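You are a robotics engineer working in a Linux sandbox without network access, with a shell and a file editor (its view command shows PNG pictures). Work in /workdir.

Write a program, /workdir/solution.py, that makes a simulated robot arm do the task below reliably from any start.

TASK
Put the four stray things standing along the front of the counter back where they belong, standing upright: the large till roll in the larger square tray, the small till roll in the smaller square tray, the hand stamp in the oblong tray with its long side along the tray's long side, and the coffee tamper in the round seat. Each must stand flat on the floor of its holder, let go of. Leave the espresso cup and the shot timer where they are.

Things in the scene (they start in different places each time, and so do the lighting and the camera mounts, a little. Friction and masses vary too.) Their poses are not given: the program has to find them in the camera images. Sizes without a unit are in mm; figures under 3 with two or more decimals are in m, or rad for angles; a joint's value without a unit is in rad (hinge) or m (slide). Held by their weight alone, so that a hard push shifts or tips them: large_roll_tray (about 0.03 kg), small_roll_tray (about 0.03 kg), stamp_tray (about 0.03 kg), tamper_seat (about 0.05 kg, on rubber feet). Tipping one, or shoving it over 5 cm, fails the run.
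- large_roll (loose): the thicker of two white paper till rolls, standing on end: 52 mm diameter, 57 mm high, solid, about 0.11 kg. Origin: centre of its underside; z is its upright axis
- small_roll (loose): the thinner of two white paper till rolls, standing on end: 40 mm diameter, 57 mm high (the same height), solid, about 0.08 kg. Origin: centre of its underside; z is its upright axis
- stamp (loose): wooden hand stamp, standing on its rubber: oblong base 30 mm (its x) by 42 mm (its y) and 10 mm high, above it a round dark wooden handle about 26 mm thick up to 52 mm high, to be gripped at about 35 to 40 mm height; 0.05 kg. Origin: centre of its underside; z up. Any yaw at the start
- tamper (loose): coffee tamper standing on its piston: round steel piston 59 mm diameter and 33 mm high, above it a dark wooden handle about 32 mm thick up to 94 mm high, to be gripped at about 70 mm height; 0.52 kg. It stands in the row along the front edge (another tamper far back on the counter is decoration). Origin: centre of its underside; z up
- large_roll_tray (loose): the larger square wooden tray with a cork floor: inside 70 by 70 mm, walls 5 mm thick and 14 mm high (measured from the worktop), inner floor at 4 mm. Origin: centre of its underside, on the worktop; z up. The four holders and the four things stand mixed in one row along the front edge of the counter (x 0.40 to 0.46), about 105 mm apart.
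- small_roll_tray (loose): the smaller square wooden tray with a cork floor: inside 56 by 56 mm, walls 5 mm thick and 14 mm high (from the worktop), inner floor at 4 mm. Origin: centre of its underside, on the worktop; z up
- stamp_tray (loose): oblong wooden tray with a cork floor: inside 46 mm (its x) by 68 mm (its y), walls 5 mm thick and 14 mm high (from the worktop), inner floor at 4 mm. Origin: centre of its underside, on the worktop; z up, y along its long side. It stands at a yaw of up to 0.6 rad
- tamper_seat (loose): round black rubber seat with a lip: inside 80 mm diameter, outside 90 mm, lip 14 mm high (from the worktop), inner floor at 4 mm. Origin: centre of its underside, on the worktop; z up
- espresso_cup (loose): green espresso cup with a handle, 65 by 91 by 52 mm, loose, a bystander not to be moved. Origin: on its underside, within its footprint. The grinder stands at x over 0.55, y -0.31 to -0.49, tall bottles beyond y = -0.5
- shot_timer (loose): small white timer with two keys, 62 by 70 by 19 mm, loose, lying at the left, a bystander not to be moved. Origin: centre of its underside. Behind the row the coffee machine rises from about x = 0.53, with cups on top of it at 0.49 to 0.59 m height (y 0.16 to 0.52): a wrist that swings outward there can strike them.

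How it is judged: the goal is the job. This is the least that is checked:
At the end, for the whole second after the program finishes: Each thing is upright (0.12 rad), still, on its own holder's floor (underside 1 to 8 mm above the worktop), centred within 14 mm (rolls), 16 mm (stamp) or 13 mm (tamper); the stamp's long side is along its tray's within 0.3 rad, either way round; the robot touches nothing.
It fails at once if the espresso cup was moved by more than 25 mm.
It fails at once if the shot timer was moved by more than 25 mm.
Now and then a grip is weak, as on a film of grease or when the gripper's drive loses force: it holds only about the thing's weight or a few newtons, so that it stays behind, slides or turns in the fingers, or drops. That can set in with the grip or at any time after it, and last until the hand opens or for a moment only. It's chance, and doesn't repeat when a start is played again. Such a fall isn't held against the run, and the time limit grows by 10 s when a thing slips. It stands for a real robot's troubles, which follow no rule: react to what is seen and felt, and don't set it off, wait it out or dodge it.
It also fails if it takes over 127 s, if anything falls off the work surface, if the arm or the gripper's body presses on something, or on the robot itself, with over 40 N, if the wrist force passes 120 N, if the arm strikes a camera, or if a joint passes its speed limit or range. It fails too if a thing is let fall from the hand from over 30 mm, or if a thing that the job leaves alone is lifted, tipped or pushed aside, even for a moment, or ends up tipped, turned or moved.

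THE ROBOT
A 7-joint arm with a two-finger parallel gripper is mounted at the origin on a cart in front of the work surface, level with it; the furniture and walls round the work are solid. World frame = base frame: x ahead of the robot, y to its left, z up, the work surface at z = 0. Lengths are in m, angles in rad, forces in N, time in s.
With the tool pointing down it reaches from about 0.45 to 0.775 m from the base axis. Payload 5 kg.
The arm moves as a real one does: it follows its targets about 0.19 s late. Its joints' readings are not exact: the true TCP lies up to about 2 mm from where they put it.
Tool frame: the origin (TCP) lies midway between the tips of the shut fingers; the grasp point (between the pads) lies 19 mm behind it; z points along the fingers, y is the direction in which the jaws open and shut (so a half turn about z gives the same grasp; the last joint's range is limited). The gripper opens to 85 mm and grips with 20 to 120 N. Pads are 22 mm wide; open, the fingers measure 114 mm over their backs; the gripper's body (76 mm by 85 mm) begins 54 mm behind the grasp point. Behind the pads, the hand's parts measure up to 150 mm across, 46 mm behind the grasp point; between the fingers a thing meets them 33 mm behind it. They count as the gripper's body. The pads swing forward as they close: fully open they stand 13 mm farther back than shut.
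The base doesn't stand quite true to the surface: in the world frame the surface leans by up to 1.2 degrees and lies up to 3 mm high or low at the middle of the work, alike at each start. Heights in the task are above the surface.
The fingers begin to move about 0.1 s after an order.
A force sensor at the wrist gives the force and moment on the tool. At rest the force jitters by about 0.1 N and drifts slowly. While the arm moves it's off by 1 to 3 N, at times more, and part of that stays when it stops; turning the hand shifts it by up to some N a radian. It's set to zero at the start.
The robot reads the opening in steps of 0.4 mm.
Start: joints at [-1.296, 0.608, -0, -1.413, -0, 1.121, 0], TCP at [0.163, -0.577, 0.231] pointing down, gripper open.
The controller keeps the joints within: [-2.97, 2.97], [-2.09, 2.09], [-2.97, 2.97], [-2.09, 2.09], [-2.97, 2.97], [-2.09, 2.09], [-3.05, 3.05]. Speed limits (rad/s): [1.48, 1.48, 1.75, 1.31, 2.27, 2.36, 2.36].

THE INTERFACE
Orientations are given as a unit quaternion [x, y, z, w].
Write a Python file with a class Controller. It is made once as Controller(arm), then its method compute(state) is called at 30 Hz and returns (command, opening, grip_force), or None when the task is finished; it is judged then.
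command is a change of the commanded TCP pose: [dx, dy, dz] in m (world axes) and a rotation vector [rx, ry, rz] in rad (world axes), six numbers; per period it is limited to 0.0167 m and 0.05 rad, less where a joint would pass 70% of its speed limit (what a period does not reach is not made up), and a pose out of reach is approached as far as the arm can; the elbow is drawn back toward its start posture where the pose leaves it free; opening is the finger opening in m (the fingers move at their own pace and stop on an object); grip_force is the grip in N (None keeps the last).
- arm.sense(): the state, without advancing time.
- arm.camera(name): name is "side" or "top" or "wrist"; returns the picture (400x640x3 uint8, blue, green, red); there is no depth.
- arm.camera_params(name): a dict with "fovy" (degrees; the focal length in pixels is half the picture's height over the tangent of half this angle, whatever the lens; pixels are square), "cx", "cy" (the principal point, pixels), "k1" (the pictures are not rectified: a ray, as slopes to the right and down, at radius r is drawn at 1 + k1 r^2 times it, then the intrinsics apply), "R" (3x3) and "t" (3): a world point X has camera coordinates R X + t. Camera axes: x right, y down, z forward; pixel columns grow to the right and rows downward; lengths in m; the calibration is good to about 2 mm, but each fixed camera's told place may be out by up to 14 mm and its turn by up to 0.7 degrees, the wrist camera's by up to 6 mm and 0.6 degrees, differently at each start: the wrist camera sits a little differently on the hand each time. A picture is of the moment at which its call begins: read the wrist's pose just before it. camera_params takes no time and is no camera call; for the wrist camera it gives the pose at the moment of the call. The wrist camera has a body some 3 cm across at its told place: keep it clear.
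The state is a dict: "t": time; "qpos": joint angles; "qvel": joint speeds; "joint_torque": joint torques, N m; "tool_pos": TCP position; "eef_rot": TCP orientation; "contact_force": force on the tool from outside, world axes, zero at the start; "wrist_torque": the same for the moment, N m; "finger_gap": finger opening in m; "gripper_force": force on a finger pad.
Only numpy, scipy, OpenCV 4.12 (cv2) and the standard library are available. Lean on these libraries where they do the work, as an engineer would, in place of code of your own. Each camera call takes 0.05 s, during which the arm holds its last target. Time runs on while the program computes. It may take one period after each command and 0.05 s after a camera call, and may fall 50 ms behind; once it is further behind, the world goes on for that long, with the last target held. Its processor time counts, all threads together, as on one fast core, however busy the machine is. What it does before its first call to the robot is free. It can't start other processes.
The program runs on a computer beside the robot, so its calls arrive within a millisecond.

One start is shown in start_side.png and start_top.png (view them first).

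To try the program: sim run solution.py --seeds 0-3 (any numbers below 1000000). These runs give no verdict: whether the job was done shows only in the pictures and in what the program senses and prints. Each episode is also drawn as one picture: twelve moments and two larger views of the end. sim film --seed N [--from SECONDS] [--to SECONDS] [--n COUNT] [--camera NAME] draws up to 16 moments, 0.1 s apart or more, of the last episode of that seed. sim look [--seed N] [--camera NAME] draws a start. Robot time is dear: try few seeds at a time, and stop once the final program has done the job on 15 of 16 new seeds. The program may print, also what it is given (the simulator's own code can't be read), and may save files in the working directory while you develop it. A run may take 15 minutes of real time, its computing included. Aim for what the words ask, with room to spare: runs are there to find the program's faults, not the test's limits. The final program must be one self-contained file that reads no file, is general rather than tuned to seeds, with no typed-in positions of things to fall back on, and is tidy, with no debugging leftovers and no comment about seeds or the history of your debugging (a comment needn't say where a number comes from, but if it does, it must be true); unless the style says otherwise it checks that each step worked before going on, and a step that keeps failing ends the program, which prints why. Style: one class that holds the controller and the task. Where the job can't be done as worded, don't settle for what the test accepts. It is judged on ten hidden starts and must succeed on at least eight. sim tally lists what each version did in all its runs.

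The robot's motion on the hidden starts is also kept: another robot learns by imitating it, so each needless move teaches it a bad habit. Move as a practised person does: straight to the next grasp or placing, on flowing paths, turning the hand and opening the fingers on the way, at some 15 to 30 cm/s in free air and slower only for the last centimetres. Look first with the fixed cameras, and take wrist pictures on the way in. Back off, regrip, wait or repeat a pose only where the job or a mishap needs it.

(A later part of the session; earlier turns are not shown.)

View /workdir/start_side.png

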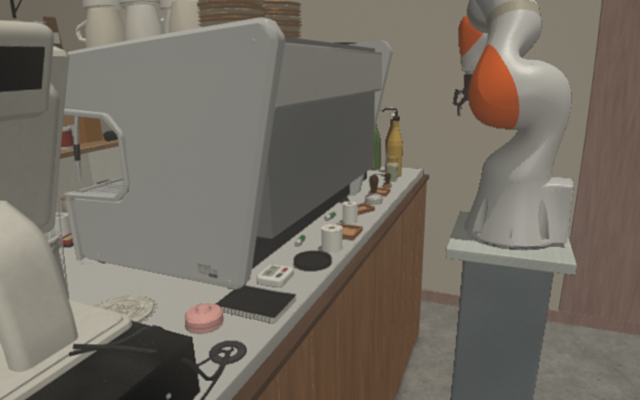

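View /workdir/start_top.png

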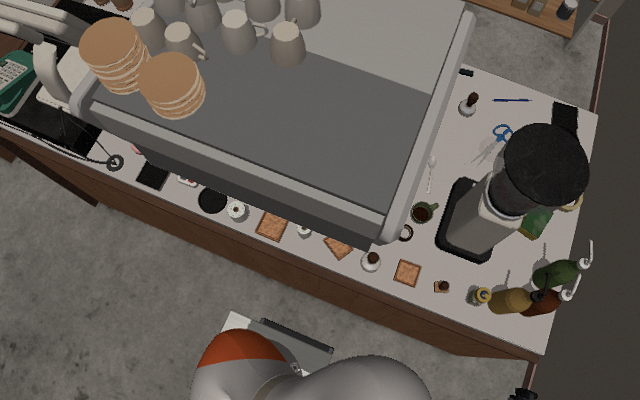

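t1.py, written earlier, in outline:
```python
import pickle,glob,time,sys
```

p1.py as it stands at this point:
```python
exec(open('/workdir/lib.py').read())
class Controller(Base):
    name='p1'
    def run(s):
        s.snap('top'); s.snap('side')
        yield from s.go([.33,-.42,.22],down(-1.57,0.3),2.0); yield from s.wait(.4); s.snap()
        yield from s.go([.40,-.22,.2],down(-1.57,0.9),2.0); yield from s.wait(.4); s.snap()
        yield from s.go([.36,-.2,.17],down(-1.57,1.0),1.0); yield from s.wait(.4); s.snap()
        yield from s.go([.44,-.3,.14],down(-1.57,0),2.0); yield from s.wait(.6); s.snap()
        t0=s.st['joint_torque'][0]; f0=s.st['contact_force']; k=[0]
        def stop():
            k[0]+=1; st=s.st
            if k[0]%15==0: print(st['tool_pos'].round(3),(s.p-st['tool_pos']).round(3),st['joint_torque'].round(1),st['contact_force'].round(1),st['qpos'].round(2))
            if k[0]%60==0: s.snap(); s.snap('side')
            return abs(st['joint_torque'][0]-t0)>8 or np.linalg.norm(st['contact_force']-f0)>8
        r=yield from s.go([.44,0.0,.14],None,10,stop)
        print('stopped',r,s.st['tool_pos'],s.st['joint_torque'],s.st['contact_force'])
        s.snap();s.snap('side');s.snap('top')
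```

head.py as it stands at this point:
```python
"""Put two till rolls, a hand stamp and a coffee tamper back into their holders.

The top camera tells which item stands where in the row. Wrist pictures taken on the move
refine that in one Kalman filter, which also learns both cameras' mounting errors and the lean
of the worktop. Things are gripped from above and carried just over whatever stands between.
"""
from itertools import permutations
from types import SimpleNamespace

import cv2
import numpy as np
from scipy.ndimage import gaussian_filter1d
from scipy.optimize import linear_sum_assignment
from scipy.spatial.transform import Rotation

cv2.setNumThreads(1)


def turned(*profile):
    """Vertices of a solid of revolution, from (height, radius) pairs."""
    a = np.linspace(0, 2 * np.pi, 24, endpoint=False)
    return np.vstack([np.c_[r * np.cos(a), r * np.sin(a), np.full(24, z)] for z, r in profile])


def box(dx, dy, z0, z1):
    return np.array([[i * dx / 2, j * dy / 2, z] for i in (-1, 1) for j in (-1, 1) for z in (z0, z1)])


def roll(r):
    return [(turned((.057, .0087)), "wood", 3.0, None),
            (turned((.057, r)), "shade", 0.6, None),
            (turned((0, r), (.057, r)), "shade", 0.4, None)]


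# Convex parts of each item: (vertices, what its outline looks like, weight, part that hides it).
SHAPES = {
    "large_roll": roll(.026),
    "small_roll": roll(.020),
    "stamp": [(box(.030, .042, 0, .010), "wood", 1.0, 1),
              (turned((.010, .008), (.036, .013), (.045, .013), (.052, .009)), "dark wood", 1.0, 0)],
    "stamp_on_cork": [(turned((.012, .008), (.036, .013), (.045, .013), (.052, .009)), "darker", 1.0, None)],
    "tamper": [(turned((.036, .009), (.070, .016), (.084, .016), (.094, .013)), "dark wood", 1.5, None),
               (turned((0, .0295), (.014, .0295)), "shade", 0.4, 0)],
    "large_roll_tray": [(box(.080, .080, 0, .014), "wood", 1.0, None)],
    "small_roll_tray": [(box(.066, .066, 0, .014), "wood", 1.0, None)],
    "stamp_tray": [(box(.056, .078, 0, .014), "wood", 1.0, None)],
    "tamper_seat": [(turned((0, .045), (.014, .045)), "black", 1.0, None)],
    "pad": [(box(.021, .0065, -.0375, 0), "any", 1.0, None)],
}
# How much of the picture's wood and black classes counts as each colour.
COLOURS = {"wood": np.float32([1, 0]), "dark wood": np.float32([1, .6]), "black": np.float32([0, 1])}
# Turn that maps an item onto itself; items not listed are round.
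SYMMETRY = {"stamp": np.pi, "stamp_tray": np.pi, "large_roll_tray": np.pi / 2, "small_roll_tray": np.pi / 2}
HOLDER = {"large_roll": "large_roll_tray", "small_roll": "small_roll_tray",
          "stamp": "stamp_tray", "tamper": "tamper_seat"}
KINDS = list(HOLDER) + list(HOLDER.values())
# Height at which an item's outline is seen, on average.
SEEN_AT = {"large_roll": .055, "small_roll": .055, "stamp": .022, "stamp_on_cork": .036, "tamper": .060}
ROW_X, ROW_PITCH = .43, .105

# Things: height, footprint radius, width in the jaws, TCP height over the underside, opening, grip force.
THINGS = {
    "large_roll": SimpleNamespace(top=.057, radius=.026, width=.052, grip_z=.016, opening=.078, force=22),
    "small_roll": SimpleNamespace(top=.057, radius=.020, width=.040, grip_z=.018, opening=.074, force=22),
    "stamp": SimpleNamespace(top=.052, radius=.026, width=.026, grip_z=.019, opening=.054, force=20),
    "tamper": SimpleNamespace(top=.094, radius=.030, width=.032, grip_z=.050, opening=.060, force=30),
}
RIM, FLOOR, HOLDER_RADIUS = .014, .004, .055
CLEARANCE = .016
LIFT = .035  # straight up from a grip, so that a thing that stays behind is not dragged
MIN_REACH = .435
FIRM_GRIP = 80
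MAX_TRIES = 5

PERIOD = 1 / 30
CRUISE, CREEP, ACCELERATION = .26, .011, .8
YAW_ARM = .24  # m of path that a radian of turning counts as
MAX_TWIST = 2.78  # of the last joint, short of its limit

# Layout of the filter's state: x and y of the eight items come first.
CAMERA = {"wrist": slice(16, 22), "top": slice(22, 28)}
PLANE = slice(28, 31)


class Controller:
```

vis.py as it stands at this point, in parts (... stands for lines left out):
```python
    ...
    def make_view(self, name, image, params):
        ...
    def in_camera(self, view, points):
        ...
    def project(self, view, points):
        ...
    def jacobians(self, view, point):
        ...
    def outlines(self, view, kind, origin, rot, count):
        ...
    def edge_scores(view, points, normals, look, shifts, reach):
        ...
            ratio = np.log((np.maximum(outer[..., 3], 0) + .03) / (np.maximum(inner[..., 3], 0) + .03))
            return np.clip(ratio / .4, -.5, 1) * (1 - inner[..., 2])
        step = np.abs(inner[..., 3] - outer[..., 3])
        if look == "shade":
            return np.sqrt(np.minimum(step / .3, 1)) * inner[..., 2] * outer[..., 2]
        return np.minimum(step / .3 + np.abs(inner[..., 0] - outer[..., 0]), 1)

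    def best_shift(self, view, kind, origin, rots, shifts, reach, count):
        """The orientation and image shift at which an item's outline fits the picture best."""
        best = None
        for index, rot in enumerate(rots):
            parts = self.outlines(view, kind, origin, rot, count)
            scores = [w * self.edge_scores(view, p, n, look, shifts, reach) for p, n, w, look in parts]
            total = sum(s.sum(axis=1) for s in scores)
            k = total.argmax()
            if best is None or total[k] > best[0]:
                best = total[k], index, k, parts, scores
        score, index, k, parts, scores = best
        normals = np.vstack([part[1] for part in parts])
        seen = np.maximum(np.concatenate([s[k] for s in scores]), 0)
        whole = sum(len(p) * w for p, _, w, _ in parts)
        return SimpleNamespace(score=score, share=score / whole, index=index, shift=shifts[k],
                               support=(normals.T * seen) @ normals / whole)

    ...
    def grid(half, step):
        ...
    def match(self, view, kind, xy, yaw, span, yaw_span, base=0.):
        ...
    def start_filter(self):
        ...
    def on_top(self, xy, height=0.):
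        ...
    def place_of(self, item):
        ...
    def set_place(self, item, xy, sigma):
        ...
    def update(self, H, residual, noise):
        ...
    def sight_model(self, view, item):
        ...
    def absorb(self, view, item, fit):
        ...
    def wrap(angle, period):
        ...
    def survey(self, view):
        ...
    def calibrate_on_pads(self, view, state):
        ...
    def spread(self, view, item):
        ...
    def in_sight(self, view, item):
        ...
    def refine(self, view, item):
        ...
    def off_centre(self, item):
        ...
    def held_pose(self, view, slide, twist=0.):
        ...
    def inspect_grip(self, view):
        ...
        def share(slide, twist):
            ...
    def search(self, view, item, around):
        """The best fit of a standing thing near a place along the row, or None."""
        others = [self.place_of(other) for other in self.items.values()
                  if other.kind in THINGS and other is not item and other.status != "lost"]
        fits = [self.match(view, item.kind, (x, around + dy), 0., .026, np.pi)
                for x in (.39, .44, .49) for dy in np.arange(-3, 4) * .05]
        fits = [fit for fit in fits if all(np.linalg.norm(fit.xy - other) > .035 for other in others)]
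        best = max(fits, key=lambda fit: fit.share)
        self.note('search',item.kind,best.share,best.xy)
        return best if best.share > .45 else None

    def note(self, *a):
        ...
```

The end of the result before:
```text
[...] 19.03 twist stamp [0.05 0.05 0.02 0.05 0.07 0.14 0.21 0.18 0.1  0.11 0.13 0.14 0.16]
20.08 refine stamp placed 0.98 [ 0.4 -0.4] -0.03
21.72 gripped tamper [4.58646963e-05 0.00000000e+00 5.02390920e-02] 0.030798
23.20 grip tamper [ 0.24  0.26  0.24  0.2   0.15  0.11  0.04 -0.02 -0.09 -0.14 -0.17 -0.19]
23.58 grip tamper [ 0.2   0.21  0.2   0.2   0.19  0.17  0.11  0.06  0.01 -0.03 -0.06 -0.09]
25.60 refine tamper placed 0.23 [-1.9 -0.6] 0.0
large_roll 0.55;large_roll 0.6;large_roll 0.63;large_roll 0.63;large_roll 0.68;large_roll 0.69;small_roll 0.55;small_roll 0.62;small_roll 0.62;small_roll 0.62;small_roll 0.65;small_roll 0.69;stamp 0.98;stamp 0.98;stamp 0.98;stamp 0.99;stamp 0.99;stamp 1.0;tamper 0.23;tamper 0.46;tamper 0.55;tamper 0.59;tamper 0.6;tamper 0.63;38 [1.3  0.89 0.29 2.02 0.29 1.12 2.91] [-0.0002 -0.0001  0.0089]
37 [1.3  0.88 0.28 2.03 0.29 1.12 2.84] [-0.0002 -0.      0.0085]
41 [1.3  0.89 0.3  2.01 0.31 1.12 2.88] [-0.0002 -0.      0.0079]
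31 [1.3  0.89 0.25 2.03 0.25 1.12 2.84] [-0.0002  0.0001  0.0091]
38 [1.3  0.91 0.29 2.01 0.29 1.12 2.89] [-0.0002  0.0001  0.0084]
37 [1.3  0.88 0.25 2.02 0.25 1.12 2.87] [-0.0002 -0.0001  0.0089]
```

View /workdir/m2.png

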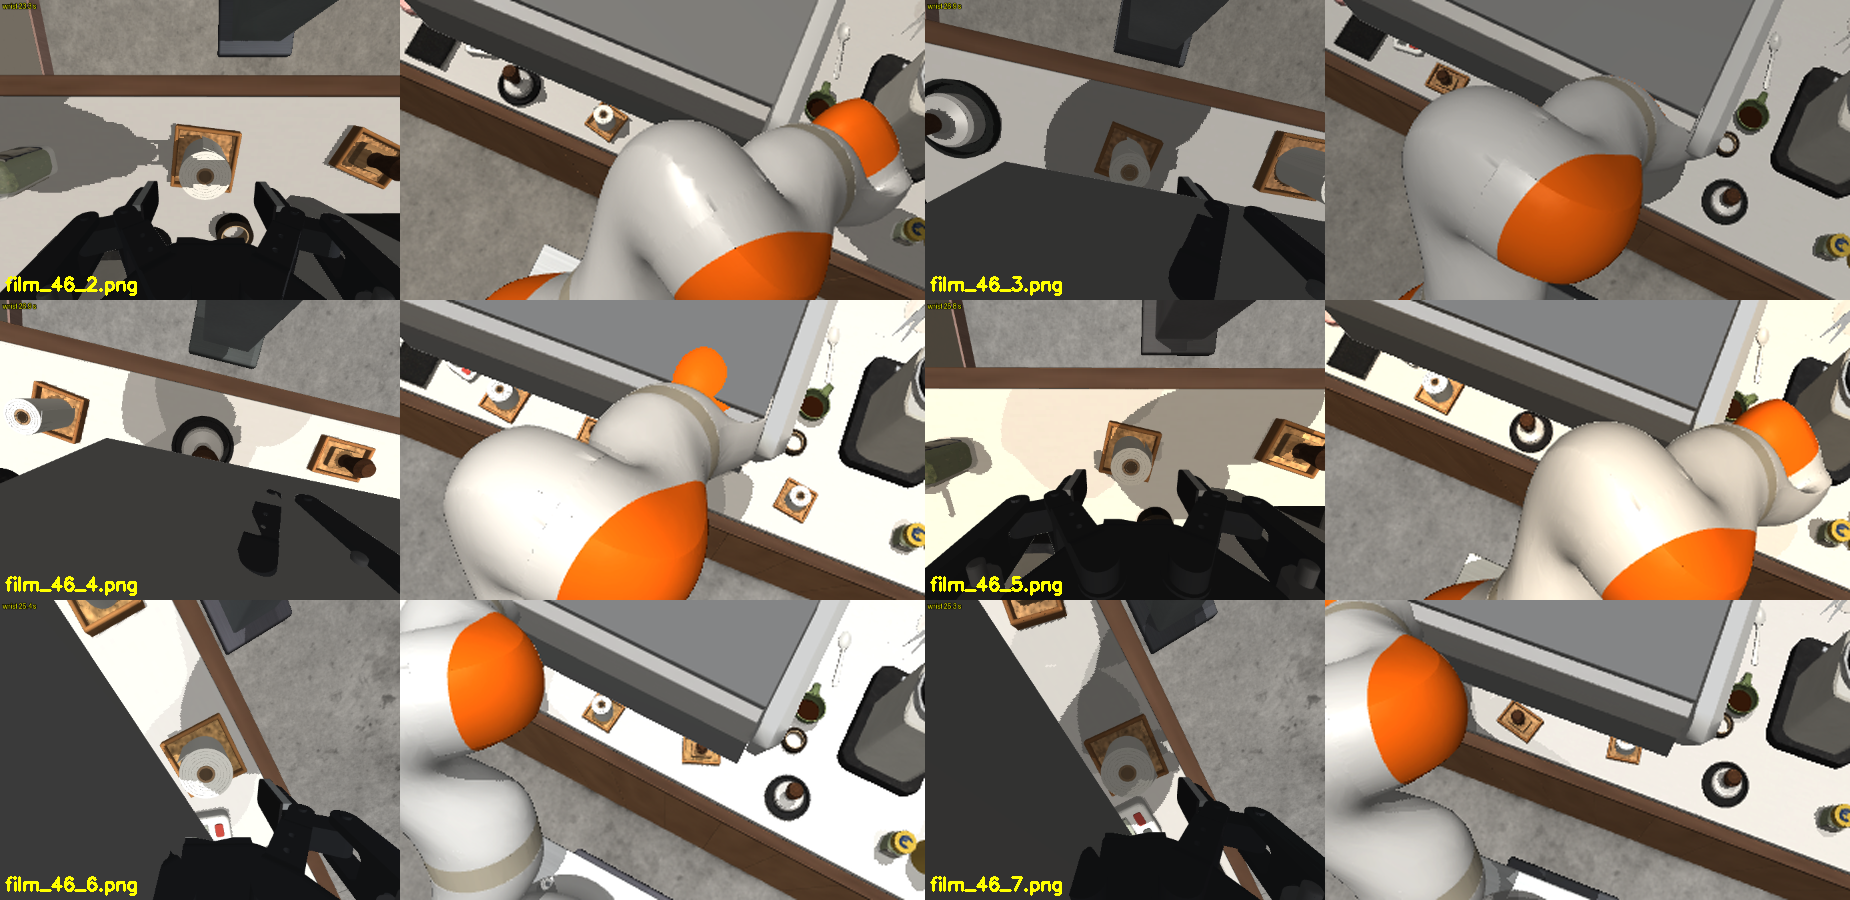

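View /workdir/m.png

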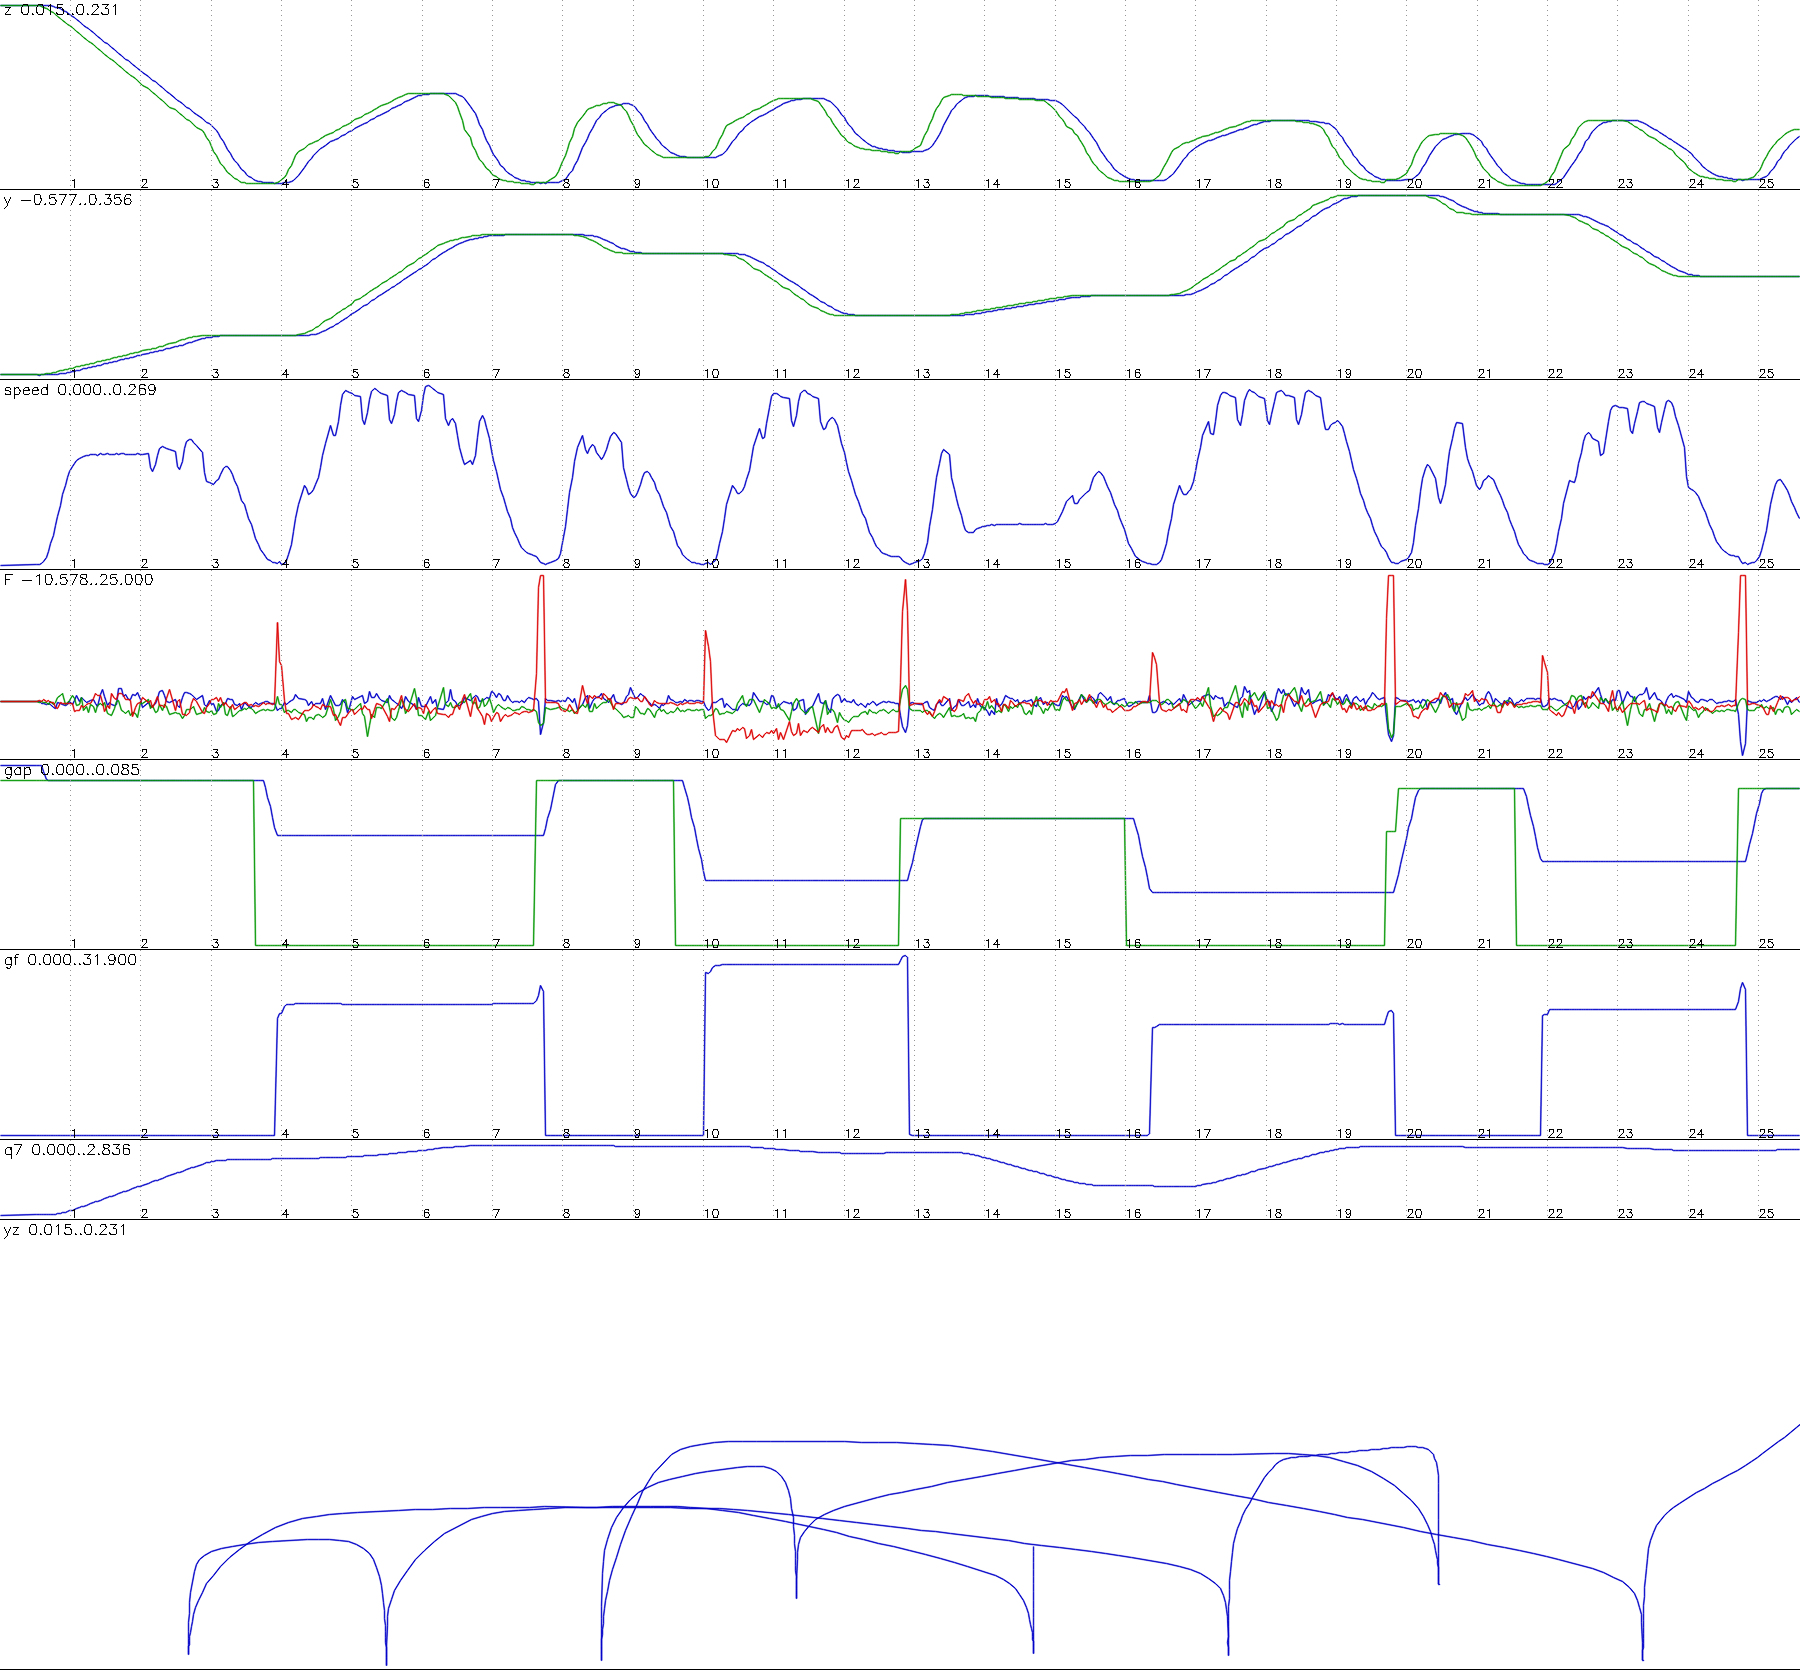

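```bash
cd /workdir; cat > p3.py <<'E'
exec(open('/workdir/lib.py').read())
class Controller(Base):
    name='p3'
    def run(s):
        yield from s.go([.44,-.3,.13],down(-1.57),2)
        def mk():
            f0=s.st['contact_force']; h=[]
            def stop():
                h.append(s.st['joint_torque'])
                return np.abs(h[-1]-h[max(0,len(h)-6)]).max()>3 or np.linalg.norm(s.st['contact_force']-f0)>6
            return stop
        s.op=.054
        for p,yaw in [([.45,-.05,.125],-1.57),([.45,0.05,.125],-.7)]:
            yield from s.go(p,down(yaw),1.5); yield from s.wait(.4)
            r=yield from s.go([.50,p[1],p[2]],None,5,mk()); print(r,s.st['tool_pos'],s.st['contact_force'])
            yield from s.go(p,None,.4)
E
sim run p3.py --seeds 0
python3 - <<'E'
import pickle,glob,numpy as np
for f in glob.glob('d/run*.pkl'):
    P,L=pickle.load(open(f,'rb')); F=np.array([l['contact_force'][2] for l in L]); z=np.array([l['tool_pos'][2] for l in L]); dz=np.r_[0,np.diff(z)]
    d=np.array([F[i]-np.median(F[i-9:i-1]) if i>9 else 0 for i in range(len(F))]); print(d[np.abs(dz)>.0012].max().round(1),end=' ')
E
grep -h refine d/run*.txt | awk '{k=$3; n[k]++; if($5<.33)b[k]++} END{for(k in n)print k,n[k],b[k]}'; grep -h -A1 gripped d/run*.txt | grep ' grip '
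```

```text
seed 0: ran (17.9 s)
  peaks (forces smoothed over 0.04 s; joint_speed as a share of its limit): {'wrist_N': 1.54, 'joint_speed': 0.36}
  printed:
    False [ 0.49814872 -0.04998089  0.12499477] [ 1.29190705 -0.5723637  -0.23329096]
    False [0.49813634 0.05000161 0.12498097] [-3.53943019 -0.50575146 -0.43691205]
seed 0 drawn, picture: /workdir/pics/film_47_0.png
1 run
5.8 4.8 3.1 3.9 3.9 4.4 large_roll_tray 53 14
tamper 44 15
small_roll 43 7
large_roll 57 9
small_roll_tray 105 8
stamp_tray 102 12
tamper_seat 83 8
stamp 57 5
4.23 grip large_roll [ 0.59  0.58  0.24  0.08 -0.   -0.05 -0.06 -0.1  -0.1  -0.13 -0.15 -0.14]
10.87 grip small_roll [ 0.57  0.56  0.27  0.06 -0.04 -0.08 -0.12 -0.16 -0.19 -0.21 -0.24 -0.2 ]
16.70 grip stamp [ 0.51  0.55  0.47  0.25  0.13  0.01 -0.07 -0.11 -0.12 -0.12 -0.12 -0.13]
23.20 grip tamper [ 0.24  0.26  0.24  0.2   0.15  0.11  0.04 -0.02 -0.09 -0.14 -0.17 -0.19]
4.24 grip large_roll [ 0.56  0.52  0.18  0.03 -0.03 -0.08 -0.1  -0.12 -0.13 -0.17 -0.17 -0.16]
10.34 grip tamper [ 0.48  0.45  0.22  0.13  0.07 -0.02 -0.09 -0.14 -0.18 -0.21 -0.23 -0.24]
16.69 grip stamp [ 0.53  0.5   0.39  0.29  0.25  0.2   0.12  0.03 -0.02 -0.02 -0.04 -0.06]
22.24 grip small_roll [ 0.57  0.41  0.06 -0.04 -0.1  -0.12 -0.15 -0.18 -0.19 -0.22 -0.22 -0.21]
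4.47 grip stamp [ 0.56  0.53  0.37  0.22  0.12  0.   -0.09 -0.13 -0.14 -0.16 -0.16 -0.16]
11.06 grip large_roll [ 0.49  0.47  0.21  0.04 -0.03 -0.07 -0.08 -0.12 -0.13 -0.15 -0.19 -0.19]
17.14 grip tamper [ 0.23  0.23  0.18  0.1   0.05  0.03  0.01 -0.02 -0.05 -0.07 -0.11 -0.14]
21.29 grip small_roll [ 0.53  0.49  0.19  0.03 -0.07 -0.09 -0.13 -0.17 -0.19 -0.21 -0.24 -0.19]
4.29 grip small_roll [ 0.69  0.56  0.18  0.01 -0.04 -0.08 -0.11 -0.13 -0.17 -0.19 -0.18 -0.17]
10.44 grip tamper [ 0.35  0.45  0.35  0.14  0.02 -0.05 -0.1  -0.14 -0.17 -0.18 -0.19 -0.2 ]
15.16 grip stamp [ 0.5   0.56  0.49  0.3   0.19  0.07 -0.06 -0.1  -0.14 -0.18 -0.23 -0.27]
19.61 grip large_roll [ 0.64  0.61  0.26  0.13  0.05  0.01 -0.05 -0.09 -0.1  -0.14 -0.12 -0.11]
4.26 grip small_roll [ 0.74  0.61  0.2   0.03 -0.04 -0.07 -0.11 -0.14 -0.17 -0.2  -0.19 -0.18]
10.28 grip tamper [ 0.32  0.32  0.21  0.1  -0.02 -0.09 -0.14 -0.18 -0.2  -0.22 -0.23 -0.24]
16.56 grip stamp [ 0.5   0.55  0.43  0.2   0.05 -0.08 -0.14 -0.15 -0.17 -0.19 -0.21 -0.23]
20.79 grip large_roll [ 0.61  0.6   0.23  0.09  0.03 -0.04 -0.09 -0.09 -0.12 -0.16 -0.15 -0.14]
4.53 grip stamp [ 0.37  0.34  0.13  0.03 -0.04 -0.1  -0.13 -0.15 -0.16 -0.18 -0.19 -0.2 ]
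10.89 grip tamper [ 0.22  0.23  0.07 -0.01 -0.04 -0.05 -0.05 -0.06 -0.07 -0.1  -0.12 -0.14]
16.69 grip small_roll [ 0.53  0.47  0.12 -0.04 -0.11 -0.14 -0.18 -0.2  -0.22 -0.24 -0.22 -0.2 ]
20.71 grip large_roll [ 0.46  0.38  0.09 -0.04 -0.08 -0.12 -0.15 -0.16 -0.18 -0.2  -0.21 -0.21]
```

```bash
cd /workdir; python3 - <<'E'
s=open('head.py').read()
a=s.index("# How much of"); b=s.index("# Turn that maps")
s=s[:a]+s[b:]
s=s.replace("YAW_ARM = .24","YAW_ARM = .22")
s=s.replace("# Things: height, footprint radius, width in the jaws, TCP height over the underside, opening, grip force.",
"# Things: height, footprint radius, width in the jaws, TCP height over the underside, opening, grip force.\n# The grips are light because the arm is stiff: their friction caps the force of setting down.")
open('head.py','w').write(s)

s=open('vis.py').read()
a=s.index("        blur = .8"); b=s.index("    def best_shift")
s=s[:a]+'''        bleed = .8 if view.name == "wrist" and look in ("wood", "dark wood", "black") else 0.
        inner, outer = (cv2.remap(view.maps, (shifts[:, None] + (points + d * normals)).astype(np.float32),
                                  None, cv2.INTER_LINEAR) for d in (-reach - bleed, reach - bleed))
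        wood, black, plain, light = np.moveaxis(inner, -1, 0)
        out_wood, out_black, out_plain, out_light = np.moveaxis(outer, -1, 0)
        if look == "wood":  # black beside it is either deep shadow or something that hides it
            return wood * (out_plain + .45 * out_black) - .5 * plain - .3 * out_wood
        if look in ("shade", "any"):
            step = np.abs(light - out_light) / .3
            if look == "shade":
                return np.sqrt(np.minimum(step, 1)) * plain * (1 - .6 * out_black)
            return np.minimum(step + np.abs(wood - out_wood), 1)
        darker = np.clip(np.log((out_light + .05) / (light + .05)) / .5, -.5, 1)
        if look == "dark wood":
            return (wood + .6 * black) * np.maximum(out_plain, .7 * darker) - .5 * plain - .3 * out_wood
        if look == "black":
            return black * np.maximum(out_plain, .7 * darker) - .5 * plain - .1 * out_black
        return darker * (1 - plain)

'''+s[b:]
s=s.replace('''best = max(fits, key=lambda fit: fit.share)''','''best = max(fits, key=lambda fit: fit.share)''')
open('vis.py','w').write(s)
E
python3 t1.py | head -30 | cut -c1-170
cat > rp.py <<'E'
from t1 import *
import collections
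R=collections.defaultdict(list); G=collections.defaultdict(list)
for f in sorted(glob.glob('d/run*.pkl')):
    P,L=pickle.load(open(f,'rb')); c=Controller.__new__(Controller); c.start_filter(); last=None
    for im,p,st,n,x,items,held,grip in P[2:]:
        c.x=x.copy(); v=c.make_view(n,im,p); v.tool_pos=st['tool_pos']; v.tool_rot=Rotation.from_quat(st['eef_rot']).as_matrix()
        if held:
            c.grip=SimpleNamespace(**grip); sh=[]
            for sl in np.arange(-3,12)*.003:
                o,r=c.held_pose(v,sl); sh.append(c.best_shift(v,held,o,[r],c.grid(2,1.),3.,30).share)
            G[held,held!=last].append((sh[3],max(sh[5:])-sh[3],max(sh[:1])))
        last=held
        for k,it in items.items():
            it=SimpleNamespace(**it)
            if it.status in('stray','placed','home') and c.in_sight(v,it) and np.linalg.norm(c.place_of(it)-v.tool_pos[:2])<.12:
                kk='stamp_on_cork' if k=='stamp' and it.base else k
                fit=c.match(v,kk,c.place_of(it),it.yaw,.008,.2,it.base); R[k,it.base>0].append((fit.share,np.linalg.norm(fit.xy-c.place_of(it))*1e3))
for k in sorted(R): a=np.array(R[k]); print(k,len(a),np.percentile(a[:,0],[0,10,50]).round(2),np.percentile(a[a[:,0]>.33,1],[50,90,100]).round(1))
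for k in sorted(G): a=np.array(G[k]); print('grip',k,len(a),np.percentile(a[:,0],[0,10,50]).round(2),a[:,1].max().round(2),np.median(a[:,2]).round(2))
E
python3 rp.py
```

View /workdir/m.png

```text
0 0.50 large_rl 0.83/124 tamper_t 0.97/396 stampp 0.87/96 small_ry 0.55/189 tamperr 0.67/96 large_ry 0.71/166 small_rl 0.82/124 stamp_ty 0.97/166
1 0.47 small_rl 0.81/93 large_ry 0.98/148 large_rl 0.79/93 stamp_ty 0.57/148 stampp 0.81/131 small_ry 0.85/181 tamperr 0.68/131 tamper_t 0.78/340
2 0.51 stampp 0.89/111 stamp_ty 0.96/196 large_rl 0.83/96 tamper_t 0.53/247 tamperr 0.67/111 small_ry 0.73/208 small_rl 0.74/96 large_ry 0.70/196
3 0.54 tamperr 0.81/148 large_ry 0.97/255 stampp 0.86/148 small_ry 0.55/188 large_rl 0.51/79 stamp_ty 0.95/225 small_rl 0.76/79 tamper_t 0.68/314
4 0.54 small_rl 0.53/26 tamper_t 0.91/392 stampp 0.86/160 stamp_ty 0.56/63 large_rl 0.53/26 small_ry 0.74/127 tamperr 0.81/178 large_ry 0.68/63
5 0.57 large_rl 0.66/13 small_ry 0.97/280 stampp 0.89/98 tamper_t 0.54/191 tamperr 0.51/98 stamp_ty 0.84/115 small_rl 0.70/13 large_ry 0.64/115
6 0.56 stampp 0.87/141 tamper_t 0.94/421 small_rl 0.61/9 small_ry 0.54/152 large_rl 0.61/9 stamp_ty 0.89/133 tamperr 0.78/141 large_ry 0.68/133
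7 0.53 stampp 0.84/165 small_ry 0.97/236 large_rl 0.65/13 stamp_ty 0.61/53 small_rl 0.58/13 tamper_t 0.69/354 tamperr 0.91/165 large_ry 0.67/53
8 0.50 tamperr 0.88/143 small_ry 0.98/328 stampp 0.90/160 tamper_t 0.55/285 large_rl 0.43/21 stamp_ty 0.87/149 small_rl 0.71/21 large_ry 0.76/149
9 0.48 small_rl 0.61/123 tamper_t 0.86/366 tamperr 0.79/150 small_ry 0.56/130 stampp 0.83/150 stamp_ty 0.91/128 large_rl 0.84/123 large_ry 0.65/128
10 0.47 small_rl 0.71/139 tamper_t 0.97/340 tamperr 0.80/122 large_ry 0.53/107 stampp 0.62/122 stamp_ty 0.98/107 large_rl 0.84/139 small_ry 0.93/234
11 0.49 large_rl 0.65/32 stamp_ty 0.95/113 stampp 0.87/141 large_ry 0.61/113 small_rl 0.60/32 small_ry 0.81/228 tamperr 0.79/141 tamper_t 0.70/347
12 0.55 small_rl 0.80/130 small_ry 0.97/293 large_rl 0.84/130 large_ry 0.57/86 stampp 0.80/173 tamper_t 0.69/315 tamperr 0.90/173 stamp_ty 0.81/86
13 0.52 small_rl 0.60/87 tamper_t 0.92/382 tamperr 0.71/140 small_ry 0.54/177 large_rl 0.70/87 large_ry 0.73/136 stampp 0.86/140 stamp_ty 0.79/136
14 0.49 large_rl 0.64/8 small_ry 0.94/246 small_rl 0.54/8 tamper_t 0.51/259 stampp 0.63/144 large_ry 0.73/161 tamperr 0.86/144 stamp_ty 0.93/161
15 0.52 stampp 0.75/131 stamp_ty 0.96/136 tamperr 0.72/131 large_ry 0.57/136 large_rl 0.74/37 tamper_t 0.66/311 small_rl 0.69/37 small_ry 0.83/212
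16 0.51 stampp 0.78/94 large_ry 0.96/157 small_rl 0.51/96 stamp_ty 0.54/105 tamperr 0.54/94 tamper_t 0.68/249 large_rl 0.73/96 small_ry 0.67/105
17 0.47 stampp 0.91/124 small_ry 0.99/243 large_rl 0.63/11 stamp_ty 0.59/63 small_rl 0.28/11 tamper_t 0.70/254 tamperr 0.85/86 large_ry 0.72/63
18 0.49 large_rl 0.85/112 small_ry 0.94/221 small_rl 0.69/112 stamp_ty 0.57/69 stampp 0.85/153 tamper_t 0.64/304 tamperr 0.85/153 large_ry 0.71/69
19 0.51 small_rl 0.73/55 stamp_ty 0.93/202 stampp 0.86/165 small_ry 0.57/199 large_rl 0.64/55 tamper_t 0.63/330 tamperr 0.82/165 large_ry 0.72/199
20 0.49 small_rl 0.56/30 stamp_ty 0.97/199 large_rl 0.59/30 tamper_t 0.51/220 tamperr 0.46/72 large_ry 0.70/199 stampp 0.88/72 small_ry 0.78/228
21 0.53 large_rl 0.53/124 stamp_ty 0.92/174 small_rl 0.67/124 tamper_t 0.57/300 stampp 0.80/143 large_ry 0.63/174 tamperr 0.84/143 small_ry 0.83/230
22 0.53 stampp 0.89/179 large_ry 0.99/167 tamperr 0.90/179 stamp_ty 0.59/165 large_rl 0.64/15 tamper_t 0.71/364 small_rl 0.63/15 small_ry 0.82/165
23 0.47 stampp 0.87/95 small_ry 0.94/284 large_rl 0.85/88 large_ry 0.52/86 tamperr 0.60/95 tamper_t 0.72/305 small_rl 0.85/88 stamp_ty 0.88/86
24 0.54 large_rl 0.58/6 stamp_ty 0.95/188 small_rl 0.71/6 small_ry 0.54/150 tamperr 0.45/74 tamper_t 0.69/206 stampp 0.91/74 large_ry 0.67/168
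25 0.51 tamperr 0.67/147 small_ry 0.92/291 stampp 0.82/147 large_ry 0.56/85 large_rl 0.54/54 stamp_ty 0.85/85 small_rl 0.58/54 tamper_t 0.69/344
26 0.50 stampp 0.78/85 tamper_t 0.78/292 large_rl 0.73/89 large_ry 0.54/74 tamperr 0.57/85 stamp_ty 0.86/74 small_rl 0.65/89 small_ry 0.82/207
27 0.50 stampp 0.88/77 small_ry 0.99/291 small_rl 0.63/81 tamper_t 0.54/214 tamperr 0.49/77 large_ry 0.65/119 large_rl 0.78/81 stamp_ty 0.82/119
28 0.50 stampp 0.85/150 large_ry 0.99/150 tamperr 0.82/150 stamp_ty 0.56/150 large_rl 0.69/47 small_ry 0.93/200 small_rl 0.73/47 tamper_t 0.70/346
29 0.50 large_rl 0.80/113 large_ry 0.94/231 small_rl 0.72/113 tamper_t 0.52/240 tamperr 0.46/87 small_ry 0.87/279 stampp 0.91/87 stamp_ty 0.94/231
('large_roll', False) 40 [-0.03  0.2   0.68] [ 0.6  1.9 14. ]
('large_roll', True) 20 [0.   0.19 0.75] [0.6 1.2 1.9]
('large_roll_tray', False) 37 [0.03 0.12 0.43] [0.6 1.9 2.7]
('small_roll', False) 28 [-0.03  0.21  0.72] [ 0.5  2.  12.4]
('small_roll', True) 29 [-0.05  0.44  0.73] [0.4 1.4 1.9]
('small_roll_tray', False) 62 [-0.24  0.29  0.55] [0.6 1.3 1.8]
('stamp', False) 36 [-0.45  0.07  0.86] [0.6 1.6 5. ]
('stamp', True) 41 [0.   0.45 0.94] [ 1.6  3.9 11.1]
('stamp_tray', False) 68 [0.08 0.42 0.68] [0.5 1.  1.8]
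('tamper', False) 30 [-0.17  0.07  0.49] [1.6 4.  4.4]
('tamper', True) 19 [0.27 0.31 0.62] [1.5 2.8 3.8]
('tamper_seat', False) 57 [0.26 0.46 0.66] [0.7 1.5 2.6]
grip ('large_roll', False) 29 [0.07 0.21 0.36] -0.01 0.04
grip ('large_roll', True) 6 [0.56 0.57 0.65] -0.27 -0.05
grip ('small_roll', False) 26 [0.03 0.14 0.54] -0.01 0.01
grip ('small_roll', True) 6 [0.63 0.64 0.69] -0.32 -0.06
grip ('stamp', False) 28 [-0.1   0.1   0.29] 0.08 0.12
grip ('stamp', True) 6 [0.51 0.53 0.56] -0.01 0.13
grip ('tamper', False) 17 [0.15 0.19 0.26] 0.03 0.19
grip ('tamper', True) 6 [0.28 0.31 0.4 ] 0.01 0.14
```

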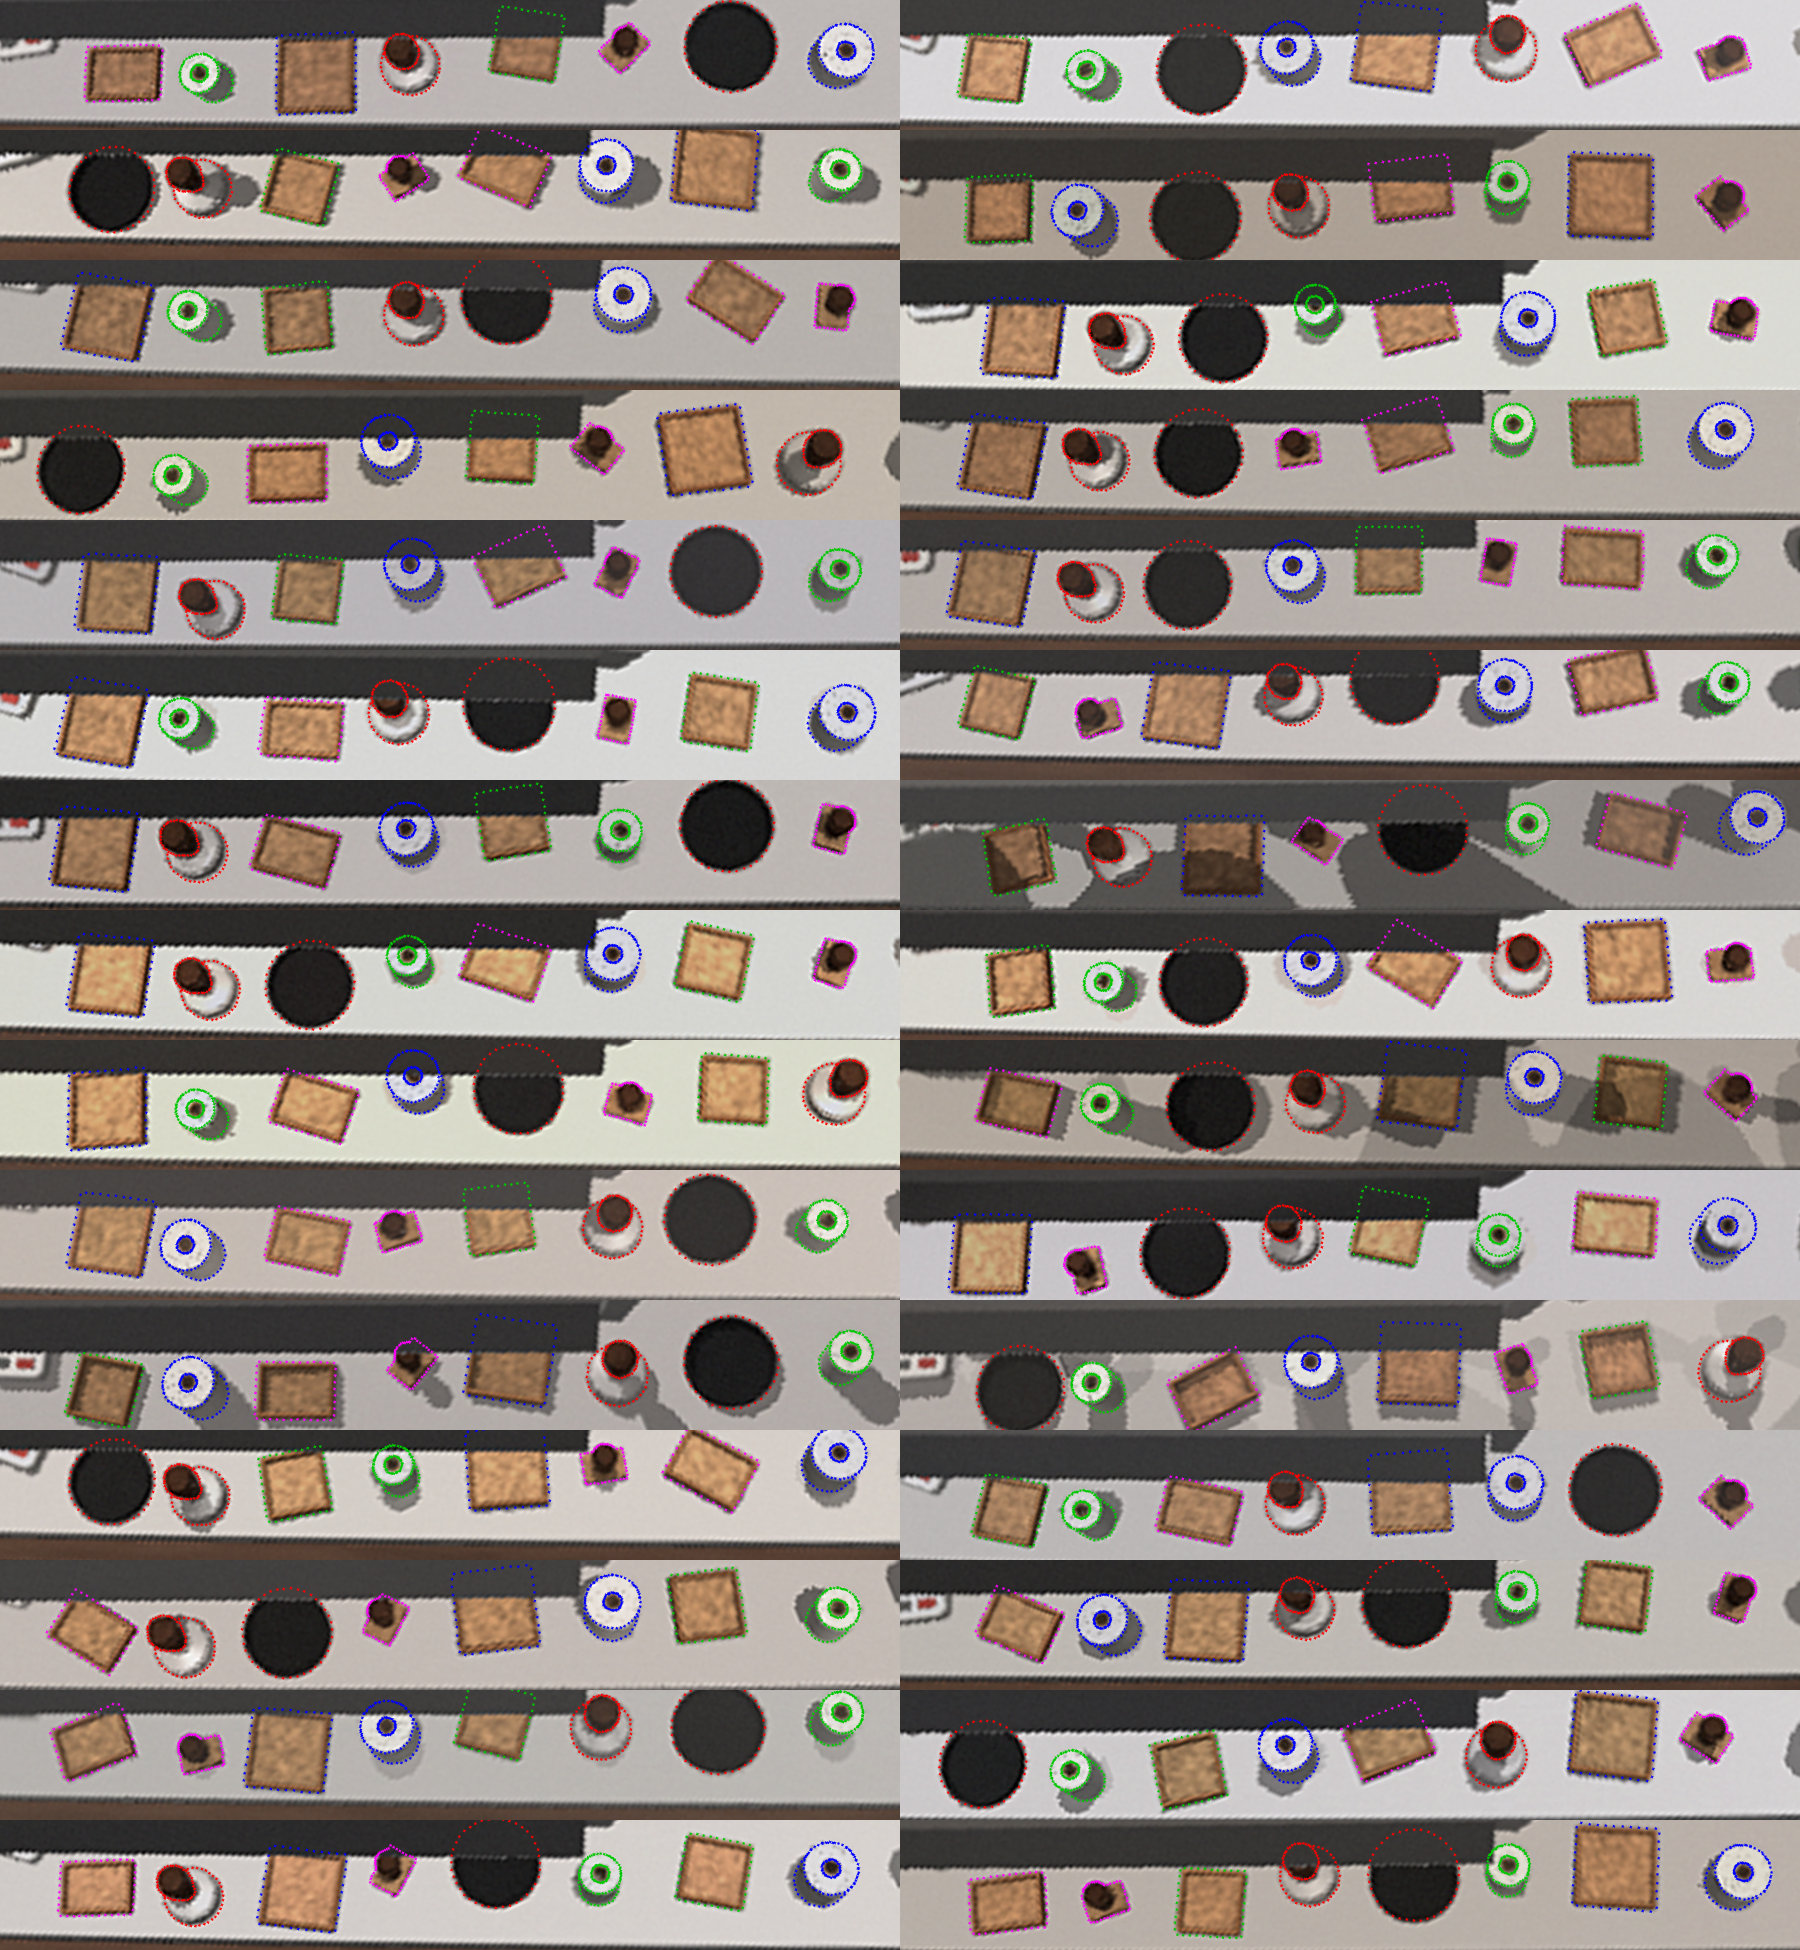

